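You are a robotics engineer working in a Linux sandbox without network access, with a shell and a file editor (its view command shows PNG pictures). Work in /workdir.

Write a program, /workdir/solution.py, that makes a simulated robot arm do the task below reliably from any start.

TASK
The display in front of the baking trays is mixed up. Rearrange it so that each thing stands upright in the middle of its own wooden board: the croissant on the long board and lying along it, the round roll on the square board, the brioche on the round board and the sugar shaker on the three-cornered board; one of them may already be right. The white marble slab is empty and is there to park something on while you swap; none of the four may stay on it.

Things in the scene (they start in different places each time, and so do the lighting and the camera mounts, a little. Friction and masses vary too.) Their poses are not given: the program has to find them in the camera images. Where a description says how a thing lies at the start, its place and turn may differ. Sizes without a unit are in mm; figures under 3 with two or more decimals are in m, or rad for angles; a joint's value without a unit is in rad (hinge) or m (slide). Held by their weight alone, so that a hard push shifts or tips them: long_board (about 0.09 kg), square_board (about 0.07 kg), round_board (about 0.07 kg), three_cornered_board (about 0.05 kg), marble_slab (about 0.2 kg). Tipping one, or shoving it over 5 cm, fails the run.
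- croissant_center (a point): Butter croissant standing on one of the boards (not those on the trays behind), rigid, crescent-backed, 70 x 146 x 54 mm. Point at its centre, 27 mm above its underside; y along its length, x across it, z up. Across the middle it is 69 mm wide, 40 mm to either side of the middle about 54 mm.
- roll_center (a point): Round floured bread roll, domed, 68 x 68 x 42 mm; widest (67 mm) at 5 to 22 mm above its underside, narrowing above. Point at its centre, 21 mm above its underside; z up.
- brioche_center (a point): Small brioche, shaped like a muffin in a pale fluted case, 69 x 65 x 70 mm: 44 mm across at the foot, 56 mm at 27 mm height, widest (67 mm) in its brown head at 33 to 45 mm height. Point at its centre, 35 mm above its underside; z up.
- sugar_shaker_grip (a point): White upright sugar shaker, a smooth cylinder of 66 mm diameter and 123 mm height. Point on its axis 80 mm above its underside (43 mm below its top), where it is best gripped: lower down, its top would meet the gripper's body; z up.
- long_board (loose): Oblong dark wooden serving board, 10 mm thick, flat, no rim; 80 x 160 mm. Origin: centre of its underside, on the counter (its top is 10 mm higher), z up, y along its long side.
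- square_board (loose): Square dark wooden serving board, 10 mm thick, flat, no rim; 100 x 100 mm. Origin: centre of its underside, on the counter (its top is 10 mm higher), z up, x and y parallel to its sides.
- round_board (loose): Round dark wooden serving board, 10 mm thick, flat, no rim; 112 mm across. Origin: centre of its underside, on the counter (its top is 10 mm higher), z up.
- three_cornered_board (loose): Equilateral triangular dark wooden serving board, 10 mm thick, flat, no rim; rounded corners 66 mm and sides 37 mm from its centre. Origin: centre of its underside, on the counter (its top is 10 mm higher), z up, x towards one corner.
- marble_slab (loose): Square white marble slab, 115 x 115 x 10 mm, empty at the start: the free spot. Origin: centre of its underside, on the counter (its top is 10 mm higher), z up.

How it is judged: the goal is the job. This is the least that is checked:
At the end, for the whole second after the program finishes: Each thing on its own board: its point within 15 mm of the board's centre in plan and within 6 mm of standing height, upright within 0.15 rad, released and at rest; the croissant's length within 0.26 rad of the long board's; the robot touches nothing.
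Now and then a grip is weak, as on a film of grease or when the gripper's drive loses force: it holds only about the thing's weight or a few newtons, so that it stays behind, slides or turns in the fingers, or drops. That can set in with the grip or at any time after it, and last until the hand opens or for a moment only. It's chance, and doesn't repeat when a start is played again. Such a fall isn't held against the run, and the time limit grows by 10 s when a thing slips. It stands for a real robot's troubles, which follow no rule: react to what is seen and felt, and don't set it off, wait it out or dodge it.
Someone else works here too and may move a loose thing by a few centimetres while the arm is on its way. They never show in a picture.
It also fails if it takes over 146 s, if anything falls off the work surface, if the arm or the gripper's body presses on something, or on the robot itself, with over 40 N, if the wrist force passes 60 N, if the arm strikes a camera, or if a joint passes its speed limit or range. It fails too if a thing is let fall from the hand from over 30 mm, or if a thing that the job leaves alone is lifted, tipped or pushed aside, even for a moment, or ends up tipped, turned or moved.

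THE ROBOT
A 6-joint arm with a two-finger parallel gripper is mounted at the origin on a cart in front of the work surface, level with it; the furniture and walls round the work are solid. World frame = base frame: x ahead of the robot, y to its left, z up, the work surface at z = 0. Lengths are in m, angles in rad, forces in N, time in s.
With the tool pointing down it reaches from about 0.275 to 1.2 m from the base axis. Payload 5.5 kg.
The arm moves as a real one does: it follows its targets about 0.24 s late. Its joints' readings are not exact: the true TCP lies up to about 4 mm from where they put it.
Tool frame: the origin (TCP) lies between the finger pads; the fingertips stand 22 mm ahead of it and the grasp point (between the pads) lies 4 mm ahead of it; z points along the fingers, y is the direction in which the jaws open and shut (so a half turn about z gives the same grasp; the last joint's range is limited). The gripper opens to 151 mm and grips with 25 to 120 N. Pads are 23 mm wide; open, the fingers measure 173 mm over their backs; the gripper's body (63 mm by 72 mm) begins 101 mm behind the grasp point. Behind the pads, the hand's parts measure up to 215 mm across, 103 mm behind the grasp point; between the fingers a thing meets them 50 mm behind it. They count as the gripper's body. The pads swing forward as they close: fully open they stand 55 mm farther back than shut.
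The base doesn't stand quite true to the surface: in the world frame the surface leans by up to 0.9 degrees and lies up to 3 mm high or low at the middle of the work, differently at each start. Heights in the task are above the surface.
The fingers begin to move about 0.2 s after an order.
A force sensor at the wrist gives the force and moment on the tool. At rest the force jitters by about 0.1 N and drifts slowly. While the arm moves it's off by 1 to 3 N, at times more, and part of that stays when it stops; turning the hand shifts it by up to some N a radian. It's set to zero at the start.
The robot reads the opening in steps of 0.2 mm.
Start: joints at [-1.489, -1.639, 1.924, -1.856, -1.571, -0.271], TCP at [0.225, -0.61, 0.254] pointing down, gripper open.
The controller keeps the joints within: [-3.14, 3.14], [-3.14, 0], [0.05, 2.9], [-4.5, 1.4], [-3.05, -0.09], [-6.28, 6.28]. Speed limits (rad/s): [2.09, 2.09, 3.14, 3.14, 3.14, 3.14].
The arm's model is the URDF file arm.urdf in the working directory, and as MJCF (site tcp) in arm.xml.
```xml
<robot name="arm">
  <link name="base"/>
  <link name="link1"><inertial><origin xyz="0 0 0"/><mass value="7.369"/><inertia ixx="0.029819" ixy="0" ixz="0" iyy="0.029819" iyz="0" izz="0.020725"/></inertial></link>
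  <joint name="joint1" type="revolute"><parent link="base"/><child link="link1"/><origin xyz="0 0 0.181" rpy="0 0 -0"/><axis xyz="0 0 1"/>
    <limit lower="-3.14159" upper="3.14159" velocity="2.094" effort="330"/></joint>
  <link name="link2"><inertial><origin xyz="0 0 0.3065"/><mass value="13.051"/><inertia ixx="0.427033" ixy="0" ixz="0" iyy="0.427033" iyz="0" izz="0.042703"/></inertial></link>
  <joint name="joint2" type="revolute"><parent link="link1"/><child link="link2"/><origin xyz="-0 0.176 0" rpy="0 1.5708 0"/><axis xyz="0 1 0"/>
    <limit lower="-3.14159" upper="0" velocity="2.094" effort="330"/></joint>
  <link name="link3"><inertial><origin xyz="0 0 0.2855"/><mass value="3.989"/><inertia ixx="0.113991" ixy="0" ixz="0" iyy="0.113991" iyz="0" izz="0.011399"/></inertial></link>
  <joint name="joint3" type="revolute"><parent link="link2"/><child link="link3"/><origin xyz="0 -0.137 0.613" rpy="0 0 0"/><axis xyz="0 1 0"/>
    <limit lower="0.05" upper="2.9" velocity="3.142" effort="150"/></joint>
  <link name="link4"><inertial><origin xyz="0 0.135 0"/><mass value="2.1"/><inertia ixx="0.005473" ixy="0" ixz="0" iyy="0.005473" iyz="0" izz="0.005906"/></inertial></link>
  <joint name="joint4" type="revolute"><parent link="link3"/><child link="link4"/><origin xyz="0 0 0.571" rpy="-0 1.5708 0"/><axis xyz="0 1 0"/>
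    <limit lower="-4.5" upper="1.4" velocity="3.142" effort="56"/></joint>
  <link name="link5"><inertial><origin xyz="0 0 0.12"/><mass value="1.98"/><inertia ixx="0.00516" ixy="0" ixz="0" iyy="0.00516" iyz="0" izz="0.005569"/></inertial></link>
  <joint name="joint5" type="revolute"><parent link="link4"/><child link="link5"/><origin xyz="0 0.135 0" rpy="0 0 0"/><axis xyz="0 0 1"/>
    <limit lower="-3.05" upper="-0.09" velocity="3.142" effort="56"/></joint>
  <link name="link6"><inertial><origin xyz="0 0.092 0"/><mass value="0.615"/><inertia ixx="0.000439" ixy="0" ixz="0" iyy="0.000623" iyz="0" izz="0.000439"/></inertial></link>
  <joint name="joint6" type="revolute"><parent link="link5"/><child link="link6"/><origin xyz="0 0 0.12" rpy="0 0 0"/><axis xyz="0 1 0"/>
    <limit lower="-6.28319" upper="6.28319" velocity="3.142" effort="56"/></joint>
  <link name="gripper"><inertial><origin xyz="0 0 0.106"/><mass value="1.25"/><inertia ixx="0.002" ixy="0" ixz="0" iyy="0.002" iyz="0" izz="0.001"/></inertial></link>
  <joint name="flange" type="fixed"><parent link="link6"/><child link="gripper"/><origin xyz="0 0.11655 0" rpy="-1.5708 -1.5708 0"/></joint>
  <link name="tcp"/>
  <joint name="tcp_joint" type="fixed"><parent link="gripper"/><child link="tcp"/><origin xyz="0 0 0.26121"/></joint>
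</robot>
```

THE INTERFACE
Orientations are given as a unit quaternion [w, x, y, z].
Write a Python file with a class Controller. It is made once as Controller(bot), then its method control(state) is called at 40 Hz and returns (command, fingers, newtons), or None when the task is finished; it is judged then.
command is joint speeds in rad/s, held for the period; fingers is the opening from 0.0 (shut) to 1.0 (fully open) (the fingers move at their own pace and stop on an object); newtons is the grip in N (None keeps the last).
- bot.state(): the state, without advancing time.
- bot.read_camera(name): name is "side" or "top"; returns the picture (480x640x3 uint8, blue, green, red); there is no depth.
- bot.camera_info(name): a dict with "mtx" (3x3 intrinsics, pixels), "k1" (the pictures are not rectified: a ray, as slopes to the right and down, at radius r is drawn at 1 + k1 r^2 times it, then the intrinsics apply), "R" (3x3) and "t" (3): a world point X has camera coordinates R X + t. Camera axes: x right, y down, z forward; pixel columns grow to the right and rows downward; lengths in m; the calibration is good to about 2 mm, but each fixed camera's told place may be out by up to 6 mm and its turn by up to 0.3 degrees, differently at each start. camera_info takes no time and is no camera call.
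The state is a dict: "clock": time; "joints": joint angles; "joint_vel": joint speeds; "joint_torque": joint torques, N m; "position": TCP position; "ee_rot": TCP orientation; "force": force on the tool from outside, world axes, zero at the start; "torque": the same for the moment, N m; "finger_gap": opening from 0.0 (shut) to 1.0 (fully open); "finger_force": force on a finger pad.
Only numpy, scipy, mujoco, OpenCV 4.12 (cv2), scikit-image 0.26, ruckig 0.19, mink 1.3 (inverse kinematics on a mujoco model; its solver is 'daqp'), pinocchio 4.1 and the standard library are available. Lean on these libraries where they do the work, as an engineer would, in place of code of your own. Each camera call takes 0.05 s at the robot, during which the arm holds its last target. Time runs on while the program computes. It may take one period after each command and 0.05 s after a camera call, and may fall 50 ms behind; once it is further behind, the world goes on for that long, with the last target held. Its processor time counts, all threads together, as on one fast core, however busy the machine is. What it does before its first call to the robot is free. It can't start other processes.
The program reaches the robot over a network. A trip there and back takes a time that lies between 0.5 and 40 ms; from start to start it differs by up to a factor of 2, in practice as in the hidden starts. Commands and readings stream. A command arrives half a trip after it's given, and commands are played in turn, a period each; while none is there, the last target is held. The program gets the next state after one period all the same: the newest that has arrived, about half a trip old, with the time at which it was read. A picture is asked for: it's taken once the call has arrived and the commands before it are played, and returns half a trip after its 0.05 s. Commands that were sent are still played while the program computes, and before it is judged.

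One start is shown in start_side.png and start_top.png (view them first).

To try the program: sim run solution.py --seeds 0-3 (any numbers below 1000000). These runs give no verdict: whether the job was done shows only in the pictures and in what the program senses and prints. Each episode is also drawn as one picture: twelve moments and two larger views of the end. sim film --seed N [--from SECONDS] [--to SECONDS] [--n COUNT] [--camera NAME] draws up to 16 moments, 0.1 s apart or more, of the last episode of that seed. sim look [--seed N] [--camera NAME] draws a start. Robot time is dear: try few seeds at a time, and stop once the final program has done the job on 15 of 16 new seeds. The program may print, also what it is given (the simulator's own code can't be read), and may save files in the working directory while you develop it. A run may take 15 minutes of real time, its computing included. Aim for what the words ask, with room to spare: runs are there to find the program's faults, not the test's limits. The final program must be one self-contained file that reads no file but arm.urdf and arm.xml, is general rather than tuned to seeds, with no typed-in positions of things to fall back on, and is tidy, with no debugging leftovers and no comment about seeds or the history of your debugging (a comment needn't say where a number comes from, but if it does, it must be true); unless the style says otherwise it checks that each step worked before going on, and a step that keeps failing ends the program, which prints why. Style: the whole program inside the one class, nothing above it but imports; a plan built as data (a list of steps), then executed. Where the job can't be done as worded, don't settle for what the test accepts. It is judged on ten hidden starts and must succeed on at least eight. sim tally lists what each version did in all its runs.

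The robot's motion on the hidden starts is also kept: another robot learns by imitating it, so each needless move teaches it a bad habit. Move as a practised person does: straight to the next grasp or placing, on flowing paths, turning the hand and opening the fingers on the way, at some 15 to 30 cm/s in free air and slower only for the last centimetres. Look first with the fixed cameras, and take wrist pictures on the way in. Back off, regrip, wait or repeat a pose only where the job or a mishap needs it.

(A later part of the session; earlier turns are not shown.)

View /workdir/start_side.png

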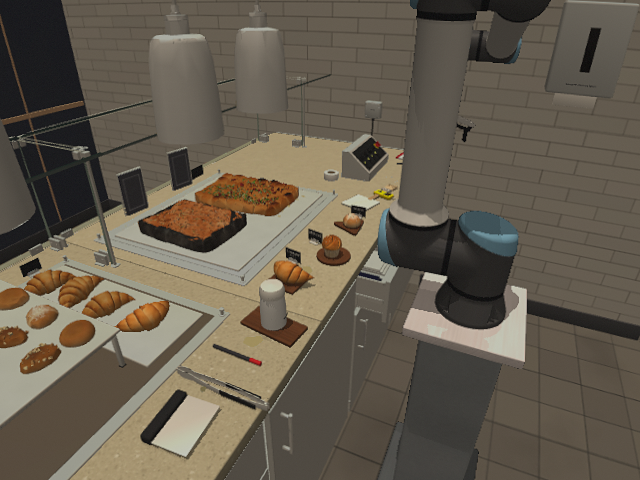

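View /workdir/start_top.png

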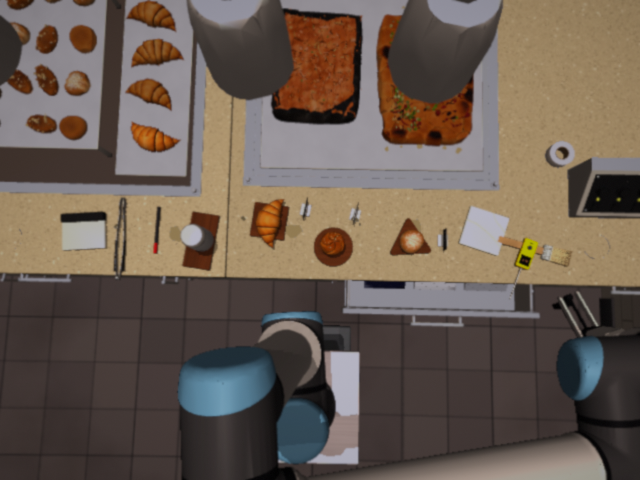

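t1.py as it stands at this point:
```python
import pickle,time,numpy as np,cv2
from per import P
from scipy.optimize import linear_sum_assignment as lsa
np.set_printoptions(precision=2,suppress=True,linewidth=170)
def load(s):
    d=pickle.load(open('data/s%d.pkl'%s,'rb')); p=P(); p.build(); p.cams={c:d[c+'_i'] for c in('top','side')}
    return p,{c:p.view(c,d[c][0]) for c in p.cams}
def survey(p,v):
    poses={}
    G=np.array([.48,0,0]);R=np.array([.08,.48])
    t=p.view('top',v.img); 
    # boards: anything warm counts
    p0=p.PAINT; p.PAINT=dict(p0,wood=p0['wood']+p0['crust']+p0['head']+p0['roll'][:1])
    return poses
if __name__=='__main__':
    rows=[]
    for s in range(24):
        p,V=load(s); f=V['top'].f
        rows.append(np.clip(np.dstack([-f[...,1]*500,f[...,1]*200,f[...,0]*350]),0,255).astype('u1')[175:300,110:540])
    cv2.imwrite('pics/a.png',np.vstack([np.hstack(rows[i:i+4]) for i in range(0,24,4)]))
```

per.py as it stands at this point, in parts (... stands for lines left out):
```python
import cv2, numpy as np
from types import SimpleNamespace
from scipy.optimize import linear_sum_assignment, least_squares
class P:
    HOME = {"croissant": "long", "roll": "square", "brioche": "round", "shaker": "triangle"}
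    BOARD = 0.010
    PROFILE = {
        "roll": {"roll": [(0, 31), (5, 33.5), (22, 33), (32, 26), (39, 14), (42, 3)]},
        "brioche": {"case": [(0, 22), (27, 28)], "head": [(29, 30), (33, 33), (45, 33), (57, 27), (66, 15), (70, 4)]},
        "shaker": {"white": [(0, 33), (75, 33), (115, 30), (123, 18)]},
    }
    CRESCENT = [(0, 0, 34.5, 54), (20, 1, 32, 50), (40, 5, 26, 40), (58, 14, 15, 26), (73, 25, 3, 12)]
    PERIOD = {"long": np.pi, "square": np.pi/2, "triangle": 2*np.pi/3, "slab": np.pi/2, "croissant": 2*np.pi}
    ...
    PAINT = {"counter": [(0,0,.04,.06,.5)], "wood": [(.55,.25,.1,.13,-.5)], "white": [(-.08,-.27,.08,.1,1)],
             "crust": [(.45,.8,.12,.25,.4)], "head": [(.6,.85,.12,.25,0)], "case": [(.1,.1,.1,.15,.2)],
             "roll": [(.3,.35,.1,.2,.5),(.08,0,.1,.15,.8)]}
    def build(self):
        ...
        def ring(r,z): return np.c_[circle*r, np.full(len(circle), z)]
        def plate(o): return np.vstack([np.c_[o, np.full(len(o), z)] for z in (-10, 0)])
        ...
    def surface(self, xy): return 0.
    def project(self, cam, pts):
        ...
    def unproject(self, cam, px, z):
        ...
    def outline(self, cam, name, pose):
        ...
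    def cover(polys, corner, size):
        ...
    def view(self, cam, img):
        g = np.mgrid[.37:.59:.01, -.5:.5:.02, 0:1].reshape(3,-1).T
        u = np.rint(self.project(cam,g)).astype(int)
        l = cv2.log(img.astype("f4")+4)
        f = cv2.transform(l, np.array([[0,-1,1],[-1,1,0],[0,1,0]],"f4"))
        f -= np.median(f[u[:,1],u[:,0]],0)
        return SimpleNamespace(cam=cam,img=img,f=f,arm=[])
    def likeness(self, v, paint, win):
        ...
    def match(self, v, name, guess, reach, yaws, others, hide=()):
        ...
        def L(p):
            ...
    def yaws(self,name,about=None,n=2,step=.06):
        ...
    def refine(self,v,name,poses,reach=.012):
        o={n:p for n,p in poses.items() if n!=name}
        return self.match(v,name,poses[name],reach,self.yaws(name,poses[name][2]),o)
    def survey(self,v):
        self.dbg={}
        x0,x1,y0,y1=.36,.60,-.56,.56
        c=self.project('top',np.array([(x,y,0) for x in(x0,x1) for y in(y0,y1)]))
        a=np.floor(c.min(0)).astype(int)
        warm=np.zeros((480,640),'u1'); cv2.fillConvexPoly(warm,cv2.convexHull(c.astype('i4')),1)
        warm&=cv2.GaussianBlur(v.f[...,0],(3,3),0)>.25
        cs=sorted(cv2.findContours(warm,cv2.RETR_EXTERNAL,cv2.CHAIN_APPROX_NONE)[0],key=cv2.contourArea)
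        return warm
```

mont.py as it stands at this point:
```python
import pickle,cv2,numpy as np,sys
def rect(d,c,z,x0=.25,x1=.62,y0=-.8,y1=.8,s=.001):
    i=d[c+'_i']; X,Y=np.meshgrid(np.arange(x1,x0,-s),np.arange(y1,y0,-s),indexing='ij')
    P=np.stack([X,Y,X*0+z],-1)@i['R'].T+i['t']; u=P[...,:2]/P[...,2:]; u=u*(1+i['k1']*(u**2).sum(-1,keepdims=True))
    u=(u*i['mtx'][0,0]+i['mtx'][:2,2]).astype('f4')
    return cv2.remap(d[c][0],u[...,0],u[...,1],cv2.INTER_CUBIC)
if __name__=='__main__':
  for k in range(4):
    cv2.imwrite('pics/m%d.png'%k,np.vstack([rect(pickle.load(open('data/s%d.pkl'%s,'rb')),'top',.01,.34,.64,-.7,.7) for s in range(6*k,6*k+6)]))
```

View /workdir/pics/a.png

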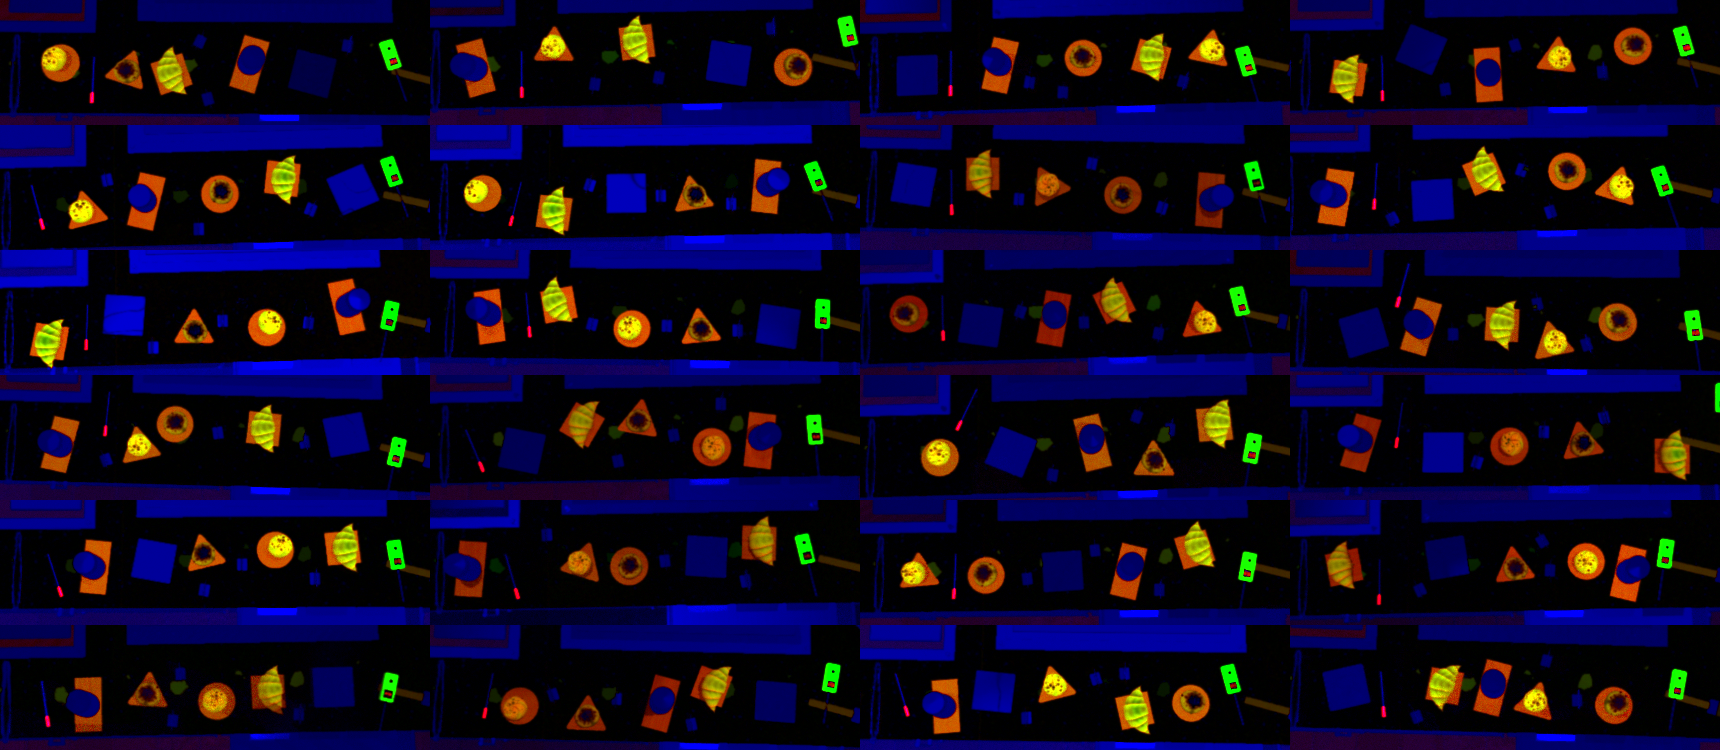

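```bash
cd /workdir; python3 - <<'E'
s=open('per.py').read()
s=s[:s.index('    def survey')]+'''    def survey(self,v):
        step=.004
        grid=np.mgrid[.34:.62:step,-.58:.58:step,0:1].transpose(1,2,3,0)[:,:,0]
        px=self.project('top',grid).astype('f4')
        warm=cv2.GaussianBlur((cv2.remap(v.f[...,0].copy(),px,None,cv2.INTER_LINEAR)>.2).astype('f4'),(0,0),.035/step,borderType=cv2.BORDER_CONSTANT)
        sites=[]
        for _ in self.HOME:
            xy=grid[np.unravel_index(warm.argmax(),warm.shape)][:2]; sites.append(np.r_[xy,0])
            warm[np.linalg.norm(grid[...,:2]-xy,axis=-1)<.095]=0
        poses={}
        for names in (list(self.HOME),list(self.HOME.values())):
            fits=[[self.match(v,n,s,.035,self.yaws(n),poses or {'round':s}) for s in sites] for n in names]
            T=np.array([[f.total for f in r] for r in fits]); self.T=getattr(self,'T',[])+[T]
            for i,j in zip(*linear_sum_assignment(-T)): poses[names[i]]=fits[i][j].pose
        poses['slab']=self.match(v,'slab',np.array([.48,0,0]),(.08,.5),self.yaws('slab'),poses).pose
        for _ in range(2):
            F={}
            for n in poses: F[n]=self.refine(v,n,poses); poses[n]=F[n].pose
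        return poses,F
'''
s=s.replace('l = cv2.log(img.astype("f4")+4)','img=np.maximum(img.astype("f4")-np.percentile(img[::4,::4],.2,axis=(0,1)).astype("f4")*0,0); l = cv2.log(img+4)')
open('per.py','w').write(s)
E
cat > t1.py <<'E'
import pickle,time,numpy as np,cv2,sys
from per import P
np.set_printoptions(precision=2,suppress=True,linewidth=190)
def load(s):
    d=pickle.load(open('data/s%d.pkl'%s,'rb')); p=P(); p.build(); p.cams={c:d[c+'_i'] for c in('top','side')}
    return p,{c:p.view(c,d[c][0]) for c in p.cams}
def draw(p,v,poses,k=4):
    im=cv2.resize(np.clip(v.img*1.3,0,255).astype('u1'),None,fx=k,fy=k,interpolation=cv2.INTER_CUBIC)
    for n in poses:
        for _,q in p.outline(v.cam,n,poses[n]): cv2.polylines(im,[np.rint((q+.5)*k-.5).astype('i4')],True,(0,255,0) if n in p.HOME else (255,255,0))
    return im
if __name__=='__main__':
    rows=[];R={}
    for s in range(24):
        p,V=load(s); t=time.time(); poses,F=p.survey(V['top']); t=time.time()-t; R[s]=poses
        print(s,'%.2f'%t,np.array([f.score for f in F.values()]),np.percentile(V['top'].img,.2,axis=(0,1)))
        c=int(p.project('top',np.array([.48,0,0]))[1])
        rows.append(draw(p,V['top'],poses)[4*c-200:4*c+200,520:2100])
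    pickle.dump(R,open('poses.pkl','wb'))
    for k in range(4): cv2.imwrite('pics/m%d.png'%k,np.vstack(rows[6*k:6*k+6]))
E
python3 t1.py
```

View /workdir/pics/m3.png

```text
0 0.36 [1.68 1.44 1.67 1.98 1.28 1.09 1.5  0.99 0.64] [ 6.  9. 10.]
1 0.43 [1.55 1.41 1.58 1.87 1.29 0.9  1.18 0.82 1.91] [3. 8. 9.]
2 0.41 [1.63 1.33 1.57 1.9  1.44 1.05 1.4  0.87 1.85] [4. 6. 7.]
3 0.43 [1.6  1.15 1.62 1.89 1.38 0.87 1.31 1.06 1.87] [6. 7. 8.]
4 0.42 [1.5  1.22 1.32 1.9  1.46 1.03 1.39 1.24 1.88] [ 5.  9. 10.]
5 0.37 [1.45 1.31 1.22 1.86 1.34 0.84 1.34 1.05 1.94] [4. 6. 7.]
6 0.36 [ 1.07  1.64 -0.9   1.9   0.55  0.65  1.01  0.57  1.86] [7. 7. 7.]
7 0.34 [1.58 1.1  1.48 1.79 1.46 1.17 1.38 1.27 1.95] [3. 4. 5.]
8 0.35 [1.29 1.22 1.22 1.82 1.42 0.84 1.39 1.12 1.91] [4. 6. 8.]
9 0.38 [1.55 1.32 1.65 1.86 1.32 1.01 1.42 1.13 1.85] [4. 6. 7.]
10 0.39 [1.35 1.67 1.25 1.98 0.86 0.69 0.34 1.08 1.85] [ 6. 10. 12.]
11 0.34 [1.63 1.32 1.73 1.92 1.37 0.95 1.32 0.97 1.78] [4. 7. 8.]
12 0.39 [1.65 1.28 1.51 1.8  1.3  0.97 1.28 0.97 1.91] [5. 6. 7.]
13 0.39 [ 1.04  1.58 -0.21  1.92  1.3   0.94  1.39  1.    1.75] [11. 13. 14.]
14 0.38 [1.67 1.47 1.72 1.96 1.26 0.95 1.08 1.07 1.86] [5. 7. 9.]
15 0.43 [ 1.17  1.63 -0.75  1.84  1.09  0.31  1.23  0.8   1.94] [15. 17. 17.]
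16 0.42 [1.61 1.29 1.59 1.88 1.39 1.08 1.53 1.14 1.95] [5. 7. 8.]
17 0.43 [ 1.    1.54 -0.03  1.89  1.03  0.54  1.19  0.9   1.85] [ 8. 11. 13.]
18 0.43 [1.61 1.2  1.59 1.9  1.26 0.96 1.26 1.15 1.83] [4. 6. 7.]
19 0.43 [0.81 1.41 1.71 1.86 1.35 0.61 1.32 0.97 1.71] [ 4.  8. 10.]
20 0.43 [1.14 1.42 1.24 1.96 1.26 0.21 1.16 0.73 1.79] [6. 8. 9.]
21 0.41 [ 1.3   1.71 -0.8   1.99  0.89  0.84  1.04  0.58  1.83] [7. 8. 9.]
22 0.42 [1.55 1.17 1.42 1.88 1.28 0.99 1.22 1.   1.9 ] [ 5.  8. 10.]
23 0.44 [1.61 1.48 1.47 1.97 1.32 0.97 1.38 1.13 1.86] [3. 5. 6.]
```

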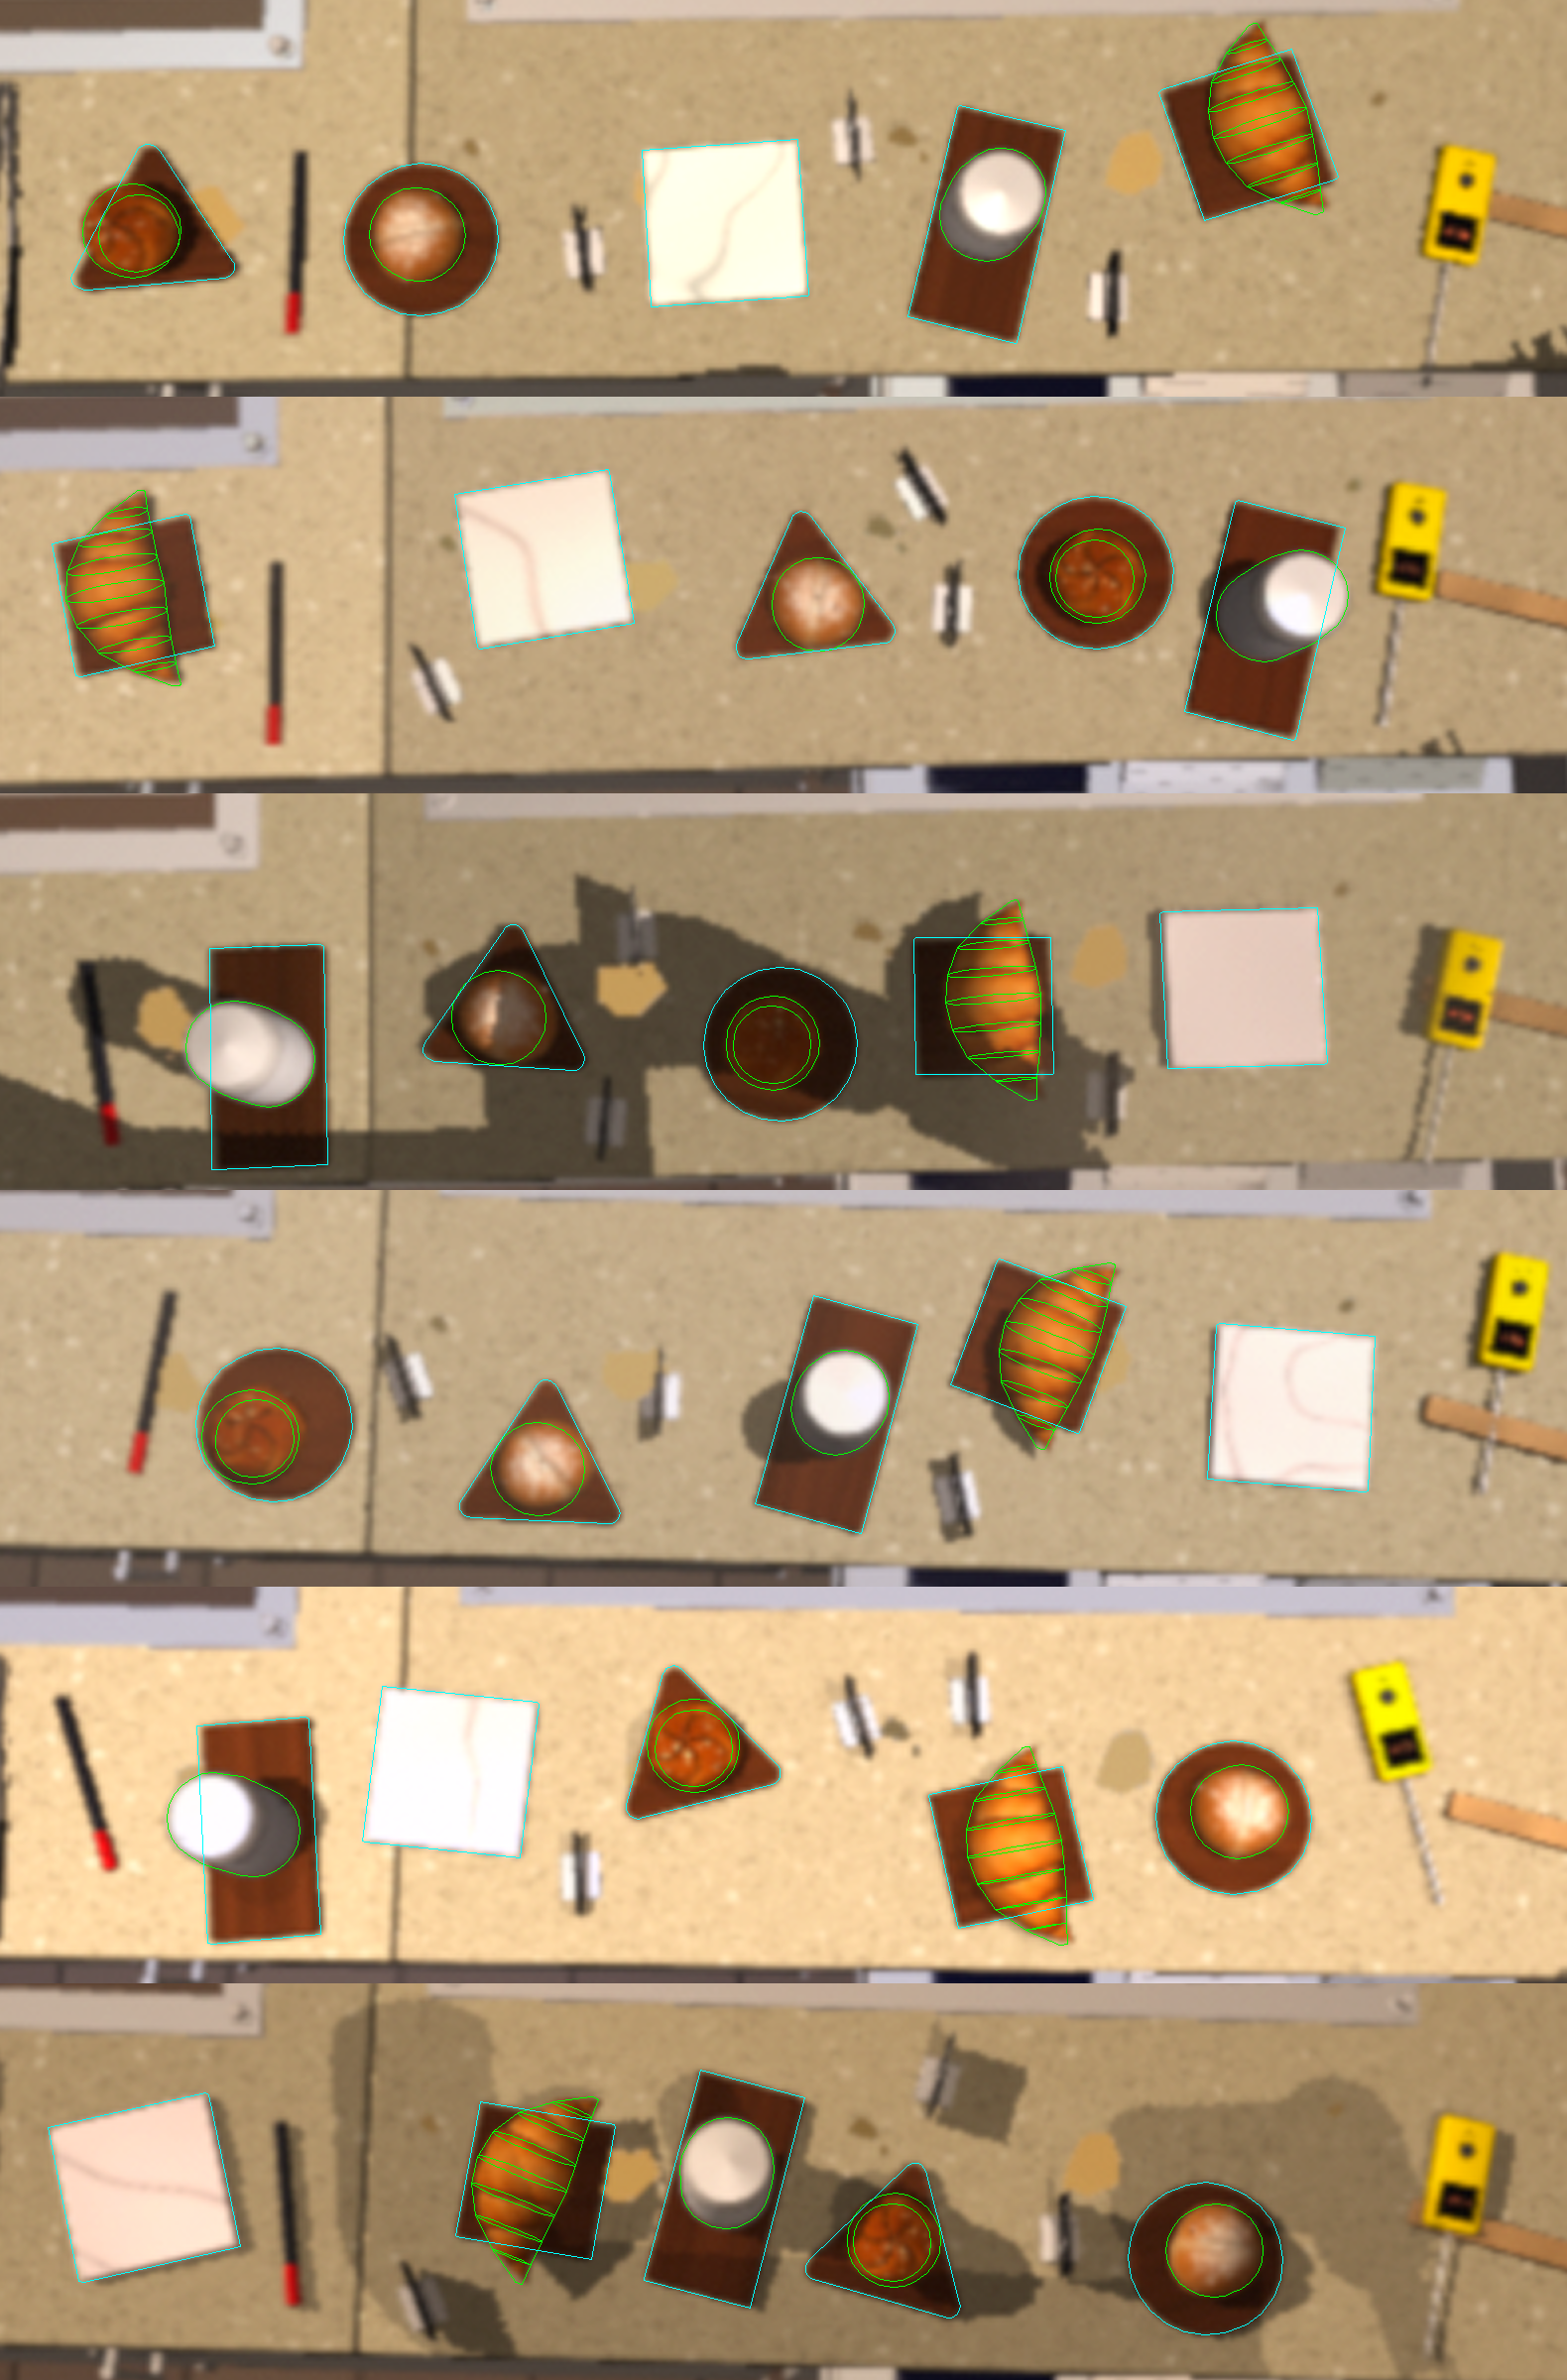

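```bash
cd /workdir; cat > t2.py <<'E'
from t1 import *
R=pickle.load(open('poses.pkl','rb'))
for cam in('top','side'):
  print(cam)
  for s in range(24):
    p,V=load(s); v=V[cam]; poses=dict(R[s])
    if cam=='side':
        for it in range(2):
            for n in poses: poses[n]=p.refine(v,n,poses,.025 if it==0 else .01).pose
        print('   ',np.array([poses[n][:2]-R[s][n][:2] for n in sorted(poses,key=lambda n:poses[n][1])]).T.ravel().round(3)*1e3) if s<12 else 0
    lab=np.zeros((480,640),'u1'); names=list(p.PAINT)
    eye=-p.cams[cam]['R'].T@p.cams[cam]['t']
    for n in sorted(poses,key=lambda n:-(np.hypot(*(poses[n][:2]-eye[:2]))+10*(n not in p.HOME))):
        for k,q in p.outline(cam,n,poses[n]): cv2.fillConvexPoly(lab,np.rint(q).astype('i4'),names.index(k))
    o=''
    for k in('wood','head','crust','roll','white','case'):
        m=cv2.erode((lab==names.index(k)).astype('u1'),np.ones((3,3)))>0
        if m.sum()>3: o+=' %s %s'%(k[0],np.median(v.f[m],0))
    print(s,o,np.percentile(v.img,.2,axis=(0,1)))
E
python3 t2.py
```

```text
top
0  w [ 0.51  0.35 -1.3 ] h [ 0.64  0.96 -1.  ] c [ 0.49  0.85 -0.58] r [ 0.24  0.16 -0.25] w [-0.05 -0.13  0.28] [ 6.  9. 10.]
1  w [ 0.52  0.33 -1.34] h [ 0.65  1.12 -0.92] c [ 0.49  0.95 -0.55] r [ 0.24  0.16 -0.28] w [-0.11 -0.24  0.44] [3. 8. 9.]
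2  w [ 0.55  0.37 -1.33] h [ 0.66  1.11 -1.01] c [ 0.49  0.92 -0.58] r [ 0.23  0.14 -0.28] w [-0.05 -0.2   0.3 ] [4. 6. 7.]
3  w [ 0.55  0.32 -1.11] h [ 0.65  0.97 -0.96] c [ 0.49  0.84 -0.62] r [ 0.25  0.16 -0.28] w [-0.1  -0.18  0.52] [6. 7. 8.]
4  w [ 0.59  0.37 -1.18] h [ 0.68  1.18 -1.02] c [ 0.49  0.96 -0.6 ] r [ 0.24  0.17 -0.28] w [-0.12 -0.31  0.16] [ 5.  9. 10.]
5  w [ 0.55  0.41 -1.3 ] h [ 0.68  1.29 -1.04] c [ 0.49  1.   -0.61] r [ 0.23  0.16 -0.29] w [-0.16 -0.37  0.18] [4. 6. 7.]
6  w [ 0.37  0.17 -0.96] h [ 0.52  0.45 -0.82] c [ 0.43  0.59 -0.56] r [ 0.22  0.13 -0.25] w [-0.08 -0.25  0.18] [7. 7. 7.]
7  w [ 0.59  0.41 -1.23] h [ 0.66  1.14 -1.04] c [ 0.51  0.93 -0.6 ] r [ 0.26  0.17 -0.29] w [-0.1  -0.29  0.29] [3. 4. 5.]
8  w [ 0.63  0.4  -1.31] h [ 0.68  1.34 -1.03] c [ 0.5   1.03 -0.67] r [ 0.24  0.16 -0.3 ] w [-0.17 -0.4   0.18] [4. 6. 8.]
9  w [ 0.61  0.38 -1.31] h [ 0.66  1.13 -0.99] c [ 0.5   0.95 -0.58] r [ 0.24  0.16 -0.25] w [-0.11 -0.23  0.28] [4. 6. 7.]
10  w [ 0.39  0.11 -1.06] h [ 0.61  0.79 -0.9 ] c [ 0.45  0.67 -0.51] r [ 0.23  0.14 -0.24] w [-0.08 -0.18  0.29] [ 6. 10. 12.]
11  w [ 0.51  0.36 -1.25] h [ 0.65  1.01 -0.92] c [ 0.5   0.88 -0.53] r [ 0.25  0.17 -0.23] w [-0.02 -0.2   0.36] [4. 7. 8.]
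12  w [ 0.52  0.39 -1.25] h [ 0.66  1.07 -0.97] c [ 0.5   0.91 -0.58] r [ 0.25  0.15 -0.25] w [-0.09 -0.26  0.31] [5. 6. 7.]
13  w [ 0.45  0.2  -0.92] h [ 0.54  0.51 -0.81] c [ 0.43  0.59 -0.5 ] r [ 0.21  0.12 -0.19] w [-0.06 -0.17  0.4 ] [11. 13. 14.]
14  w [ 0.5   0.4  -1.31] h [ 0.65  1.06 -0.96] c [ 0.49  0.88 -0.6 ] r [ 0.23  0.15 -0.22] w [-0.04 -0.24  0.17] [5. 7. 9.]
15  w [ 0.41  0.17 -1.  ] h [ 0.53  0.46 -0.83] c [ 0.41  0.63 -0.57] r [ 0.22  0.13 -0.27] w [-0.1  -0.29  0.16] [15. 17. 17.]
16  w [ 0.58  0.43 -1.21] h [ 0.67  1.17 -1.01] c [ 0.5   0.95 -0.6 ] r [ 0.24  0.16 -0.25] w [-0.11 -0.3   0.24] [5. 7. 8.]
17  w [ 0.4   0.19 -0.95] h [ 0.53  0.53 -0.83] c [ 0.42  0.59 -0.52] r [ 0.22  0.14 -0.21] w [-0.14 -0.19  0.36] [ 8. 11. 13.]
18  w [ 0.55  0.33 -1.25] h [ 0.64  1.01 -1.02] c [ 0.49  0.89 -0.61] r [ 0.26  0.16 -0.3 ] w [-0.09 -0.18  0.43] [4. 6. 7.]
19  w [ 0.59  0.32 -1.26] h [ 0.65  1.01 -0.96] c [ 0.43  0.54 -0.56] r [ 0.24  0.14 -0.26] w [-0.08 -0.17  0.35] [ 4.  8. 10.]
20  w [ 0.41  0.24 -1.53] h [ 0.58  0.7  -1.41] c [ 0.43  0.65 -0.57] r [ 0.23  0.13 -0.74] w [-0.02 -0.18  0.33] [6. 8. 9.]
21  w [ 0.39  0.16 -1.02] h [ 0.52  0.45 -0.84] c [ 0.46  0.69 -0.54] r [ 0.21  0.12 -0.22] w [-0.08 -0.18  0.33] [7. 8. 9.]
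22  w [ 0.58  0.45 -1.26] h [ 0.67  1.17 -1.  ] c [ 0.49  0.98 -0.62] r [ 0.26  0.18 -0.32] w [-0.13 -0.27  0.18] [ 5.  8. 10.]
23  w [ 0.52  0.28 -1.3 ] h [ 0.64  1.01 -0.83] c [ 0.49  0.87 -0.48] r [ 0.23  0.15 -0.13] w [-0.02 -0.22  0.56] [3. 5. 6.]
side
    [ 79.  -7. -11.  -7.  -9.  -7. -12.  -7. -10. -43.  10.  16.   1.   7.   1.  10.  -3.   4.]
0  w [ 0.34  0.18 -0.94] h [ 0.43  0.53 -0.62] c [ 0.34  0.47 -0.37] r [ 0.23  0.18 -0.36] w [-0.04 -0.15 -0.08] c [ 0.08  0.03 -0.53] [17. 17. 18.]
    [  5.  -2.   2.   7.   2.   6.  -3.   6.   1. -21.  -3. -11. -18.  -8. -15.   0. -15.  -6.]
1  w [ 0.34  0.15 -1.01] h [ 0.41  0.49 -0.71] c [ 0.33  0.46 -0.5 ] r [ 0.18  0.14 -0.45] w [-0.04 -0.15 -0.16] c [ 0.09  0.03 -0.62] [18. 18. 19.]
    [-0. -6. -1. -1.  1. -3.  0. -2. -0. 19. 28. 12. 18.  9. 15.  2.  9.  0.]
2  w [ 0.37  0.19 -0.92] h [ 0.43  0.56 -0.51] c [ 0.35  0.51 -0.25] r [ 0.18  0.15 -0.09] w [ 0.01 -0.14  0.22] c [ 0.08  0.04 -0.35] [17. 17. 18.]
    [  7.  -2.   7.  -1.   2.   2.   3.   4.   5. -14.   4.   4.   5.  -4.   1.   1.  -1.   2.]
3  w [ 0.37  0.17 -0.87] h [ 0.43  0.5  -0.73] c [ 0.35  0.48 -0.43] r [ 0.22  0.19 -0.49] w [-0.05 -0.12  0.28] c [ 0.09  0.02 -0.65] [16. 17. 17.]
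    [  8.   7.  10.  15.  -7.   9.   2.   9.  -4.   3. -16.   8.   1.  30. -15.   4. -11.  12.]
4  w [ 0.3   0.09 -0.75] h [ 0.37  0.35 -0.56] c [ 0.29  0.31 -0.47] r [ 0.25  0.1  -0.63] w [-0.05 -0.15 -0.2 ] c [ 0.14  0.02 -1.01] [23. 24. 24.]
    [  1.  -3.   4.  -7.   2.   5.   3.   4.   2.   2.  17.  -1.  32.   3.  -9.  -4. -10.  -2.]
5  w [ 0.36  0.19 -1.  ] h [ 0.44  0.58 -0.78] c [ 0.34  0.49 -0.57] r [ 0.21  0.14 -0.81] w [-0.11 -0.17  0.19] c [ 0.08  0.01 -0.92] [15. 15. 16.]
    [  3.  -1.   3.  -0.   7.  -5.   6.   5.   5.  -4.  -1.  -6.   7. -10.  -0.  -5.  -2.  -2.]
6  w [ 0.35  0.22 -0.92] h [ 0.45  0.57 -0.68] c [ 0.36  0.52 -0.4 ] r [ 0.24  0.19 -0.41] w [-0.06 -0.16  0.28] c [ 0.07  0.02 -0.52] [15. 15. 15.]
    [  2. -12.   2. -12.   7.   2.   2.   4.   4. -12.  30.  -3.  28. -12.  -2.  -2.  -9.  -5.]
7  w [ 0.39  0.21 -0.95] h [ 0.28  0.24 -0.66] c [ 0.31  0.4  -0.51] r [ 0.24  0.13 -0.71] w [-0.06 -0.17 -0.03] c [ 0.09 -0.   -0.85] [20. 22. 23.]
    [  4.  -3.   8. -16.   4.  -5.   1.  -0.   4. -27.   3. -28.  30. -18.  18. -10. -14.  -7.]
8  w [ 0.29  0.07 -0.78] h [ 0.13  0.03 -0.53] c [ 0.31  0.37 -0.41] r [ 0.23  0.07 -0.54] w [-0.12 -0.13  0.26] c [ 0.28  0.06 -0.77] [22. 24. 26.]
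    [-65.  -8. -22.  -4. -36.  -5. -12. -10. -16.  10.  12.  43.   3.  50.   4.  23.   4.  19.]
9  w [ 0.28  0.07 -0.86] h [ 0.19  0.08 -0.7 ] c [ 0.28  0.3  -0.5 ] r [ 0.18  0.09 -0.59] w [-0.04 -0.15 -0.34] c [ 0.25  0.07 -0.91] [27. 28. 30.]
    [ 12. -16.  14.   8.  33.  -2.   0.   6.   0. -61.  44. -13.  42. -61.   6.   4.  -4.  12.]
10  w [ 0.12  0.01 -0.52] h [ 0.27  0.21 -0.49] c [ 0.17  0.11 -0.45] r [ 0.17  0.09 -0.3 ] w [-0.05 -0.11  0.17] c [ 0.15  0.02 -0.8 ] [31. 34. 35.]
    [ 17.  19.  12. -10.  26.  24.  29.   8.  15.  31.  29.  -6.  44. -30.   5. -20.  21.   6.]
11  w [ 0.18  0.03 -0.59] h [ 0.11  0.03 -0.32] c [ 0.3   0.36 -0.15] r [ 0.22  0.15 -0.22] w [-0.   -0.12  0.31] c [ 0.22  0.06 -0.62] [19. 19. 21.]
12  w [ 0.35  0.2  -0.97] h [ 0.44  0.52 -0.85] c [ 0.33  0.47 -0.61] r [ 0.24  0.21 -0.51] w [-0.05 -0.17 -0.47] c [ 0.09  0.03 -0.8 ] [16. 16. 17.]
13  w [ 0.39  0.2  -0.91] h [ 0.41  0.5  -0.72] c [ 0.35  0.48 -0.55] r [ 0.18  0.14 -0.43] w [-0.05 -0.13  0.27] c [ 0.07  0.02 -0.57] [18. 18. 18.]
14  w [ 0.32  0.2  -0.95] h [ 0.45  0.54 -0.64] c [ 0.33  0.45 -0.55] r [ 0.2   0.15 -0.43] w [-0.03 -0.17 -0.08] c [ 0.07  0.02 -0.48] [16. 16. 17.]
15  w [ 0.4   0.21 -1.03] h [ 0.43  0.54 -0.78] c [ 0.33  0.46 -0.56] r [ 0.19  0.14 -0.53] w [-0.06 -0.17  0.13] c [ 0.07  0.02 -0.7 ] [13. 14. 14.]
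16  w [ 0.39  0.22 -0.93] h [ 0.44  0.57 -0.77] c [ 0.34  0.49 -0.58] r [ 0.22  0.16 -0.53] w [-0.06 -0.17  0.01] c [ 0.08  0.04 -0.73] [14. 14. 15.]
17  w [ 0.36  0.2  -0.85] h [ 0.44  0.56 -0.57] c [ 0.34  0.49 -0.41] r [ 0.21  0.15 -0.33] w [-0.04 -0.15 -0.09] c [ 0.06  0.01 -0.38] [15.  15.4 17. ]
18  w [ 0.36  0.17 -0.91] h [ 0.43  0.52 -0.65] c [ 0.34  0.49 -0.38] r [ 0.18  0.14 -0.32] w [-0.06 -0.12  0.09] c [ 0.08  0.03 -0.65] [17. 17. 18.]
19  w [ 0.39  0.15 -1.01] h [ 0.41  0.5  -0.64] c [ 0.35  0.49 -0.39] r [ 0.24  0.2  -0.39] w [-0.03 -0.13 -0.11] c [ 0.07  0.03 -0.46] [15. 15. 15.]
20  w [ 0.28  0.12 -0.68] h [ 0.32  0.3  -0.41] c [ 0.32  0.39 -0.26] r [ 0.21  0.12 -0.18] w [-0.04 -0.15  0.21] c [ 0.24  0.08 -0.9 ] [21. 21. 22.]
21  w [ 0.36  0.17 -0.99] h [ 0.43  0.53 -0.8 ] c [ 0.35  0.44 -0.96] r [ 0.21  0.14 -0.61] w [-0.04 -0.16 -0.42] c [ 0.07  0.03 -0.75] [17. 17. 18.]
22  w [ 0.23  0.06 -0.71] h [ 0.22  0.08 -0.57] c [ 0.29  0.31 -0.4 ] r [ 0.23  0.11 -0.56] w [-0.04 -0.14 -0.16] c [ 0.2   0.03 -0.73] [25. 25. 25.]
23  w [ 0.35  0.13 -0.93] h [ 0.42  0.51 -0.47] c [ 0.36  0.52 -0.16] r [ 0.22  0.17 -0.1 ] w [ 0.01 -0.14  0.44] c [ 0.07  0.02 -0.43] [15. 16. 17.]
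```

```bash
cd /workdir; cat > t3.py <<'E'
from t1 import *
R=pickle.load(open('poses.pkl','rb'))
ims=[]
for s in (4,8,9,10,11,22):
    p,V=load(s); v=V['side']; f=v.f
    ims.append(draw(p,v,R[s],3)[510:1170,570:1200])
    ims.append(cv2.resize(np.clip(np.dstack([-f[...,1]*700,f[...,1]*300,f[...,0]*500]),0,255).astype('u1'),None,fx=3,fy=3)[510:1170,570:1200])
cv2.imwrite('pics/a.png',np.vstack([np.hstack(ims[i:i+4]) for i in(0,4,8)]))
E
python3 t3.py
```

View /workdir/pics/a.png

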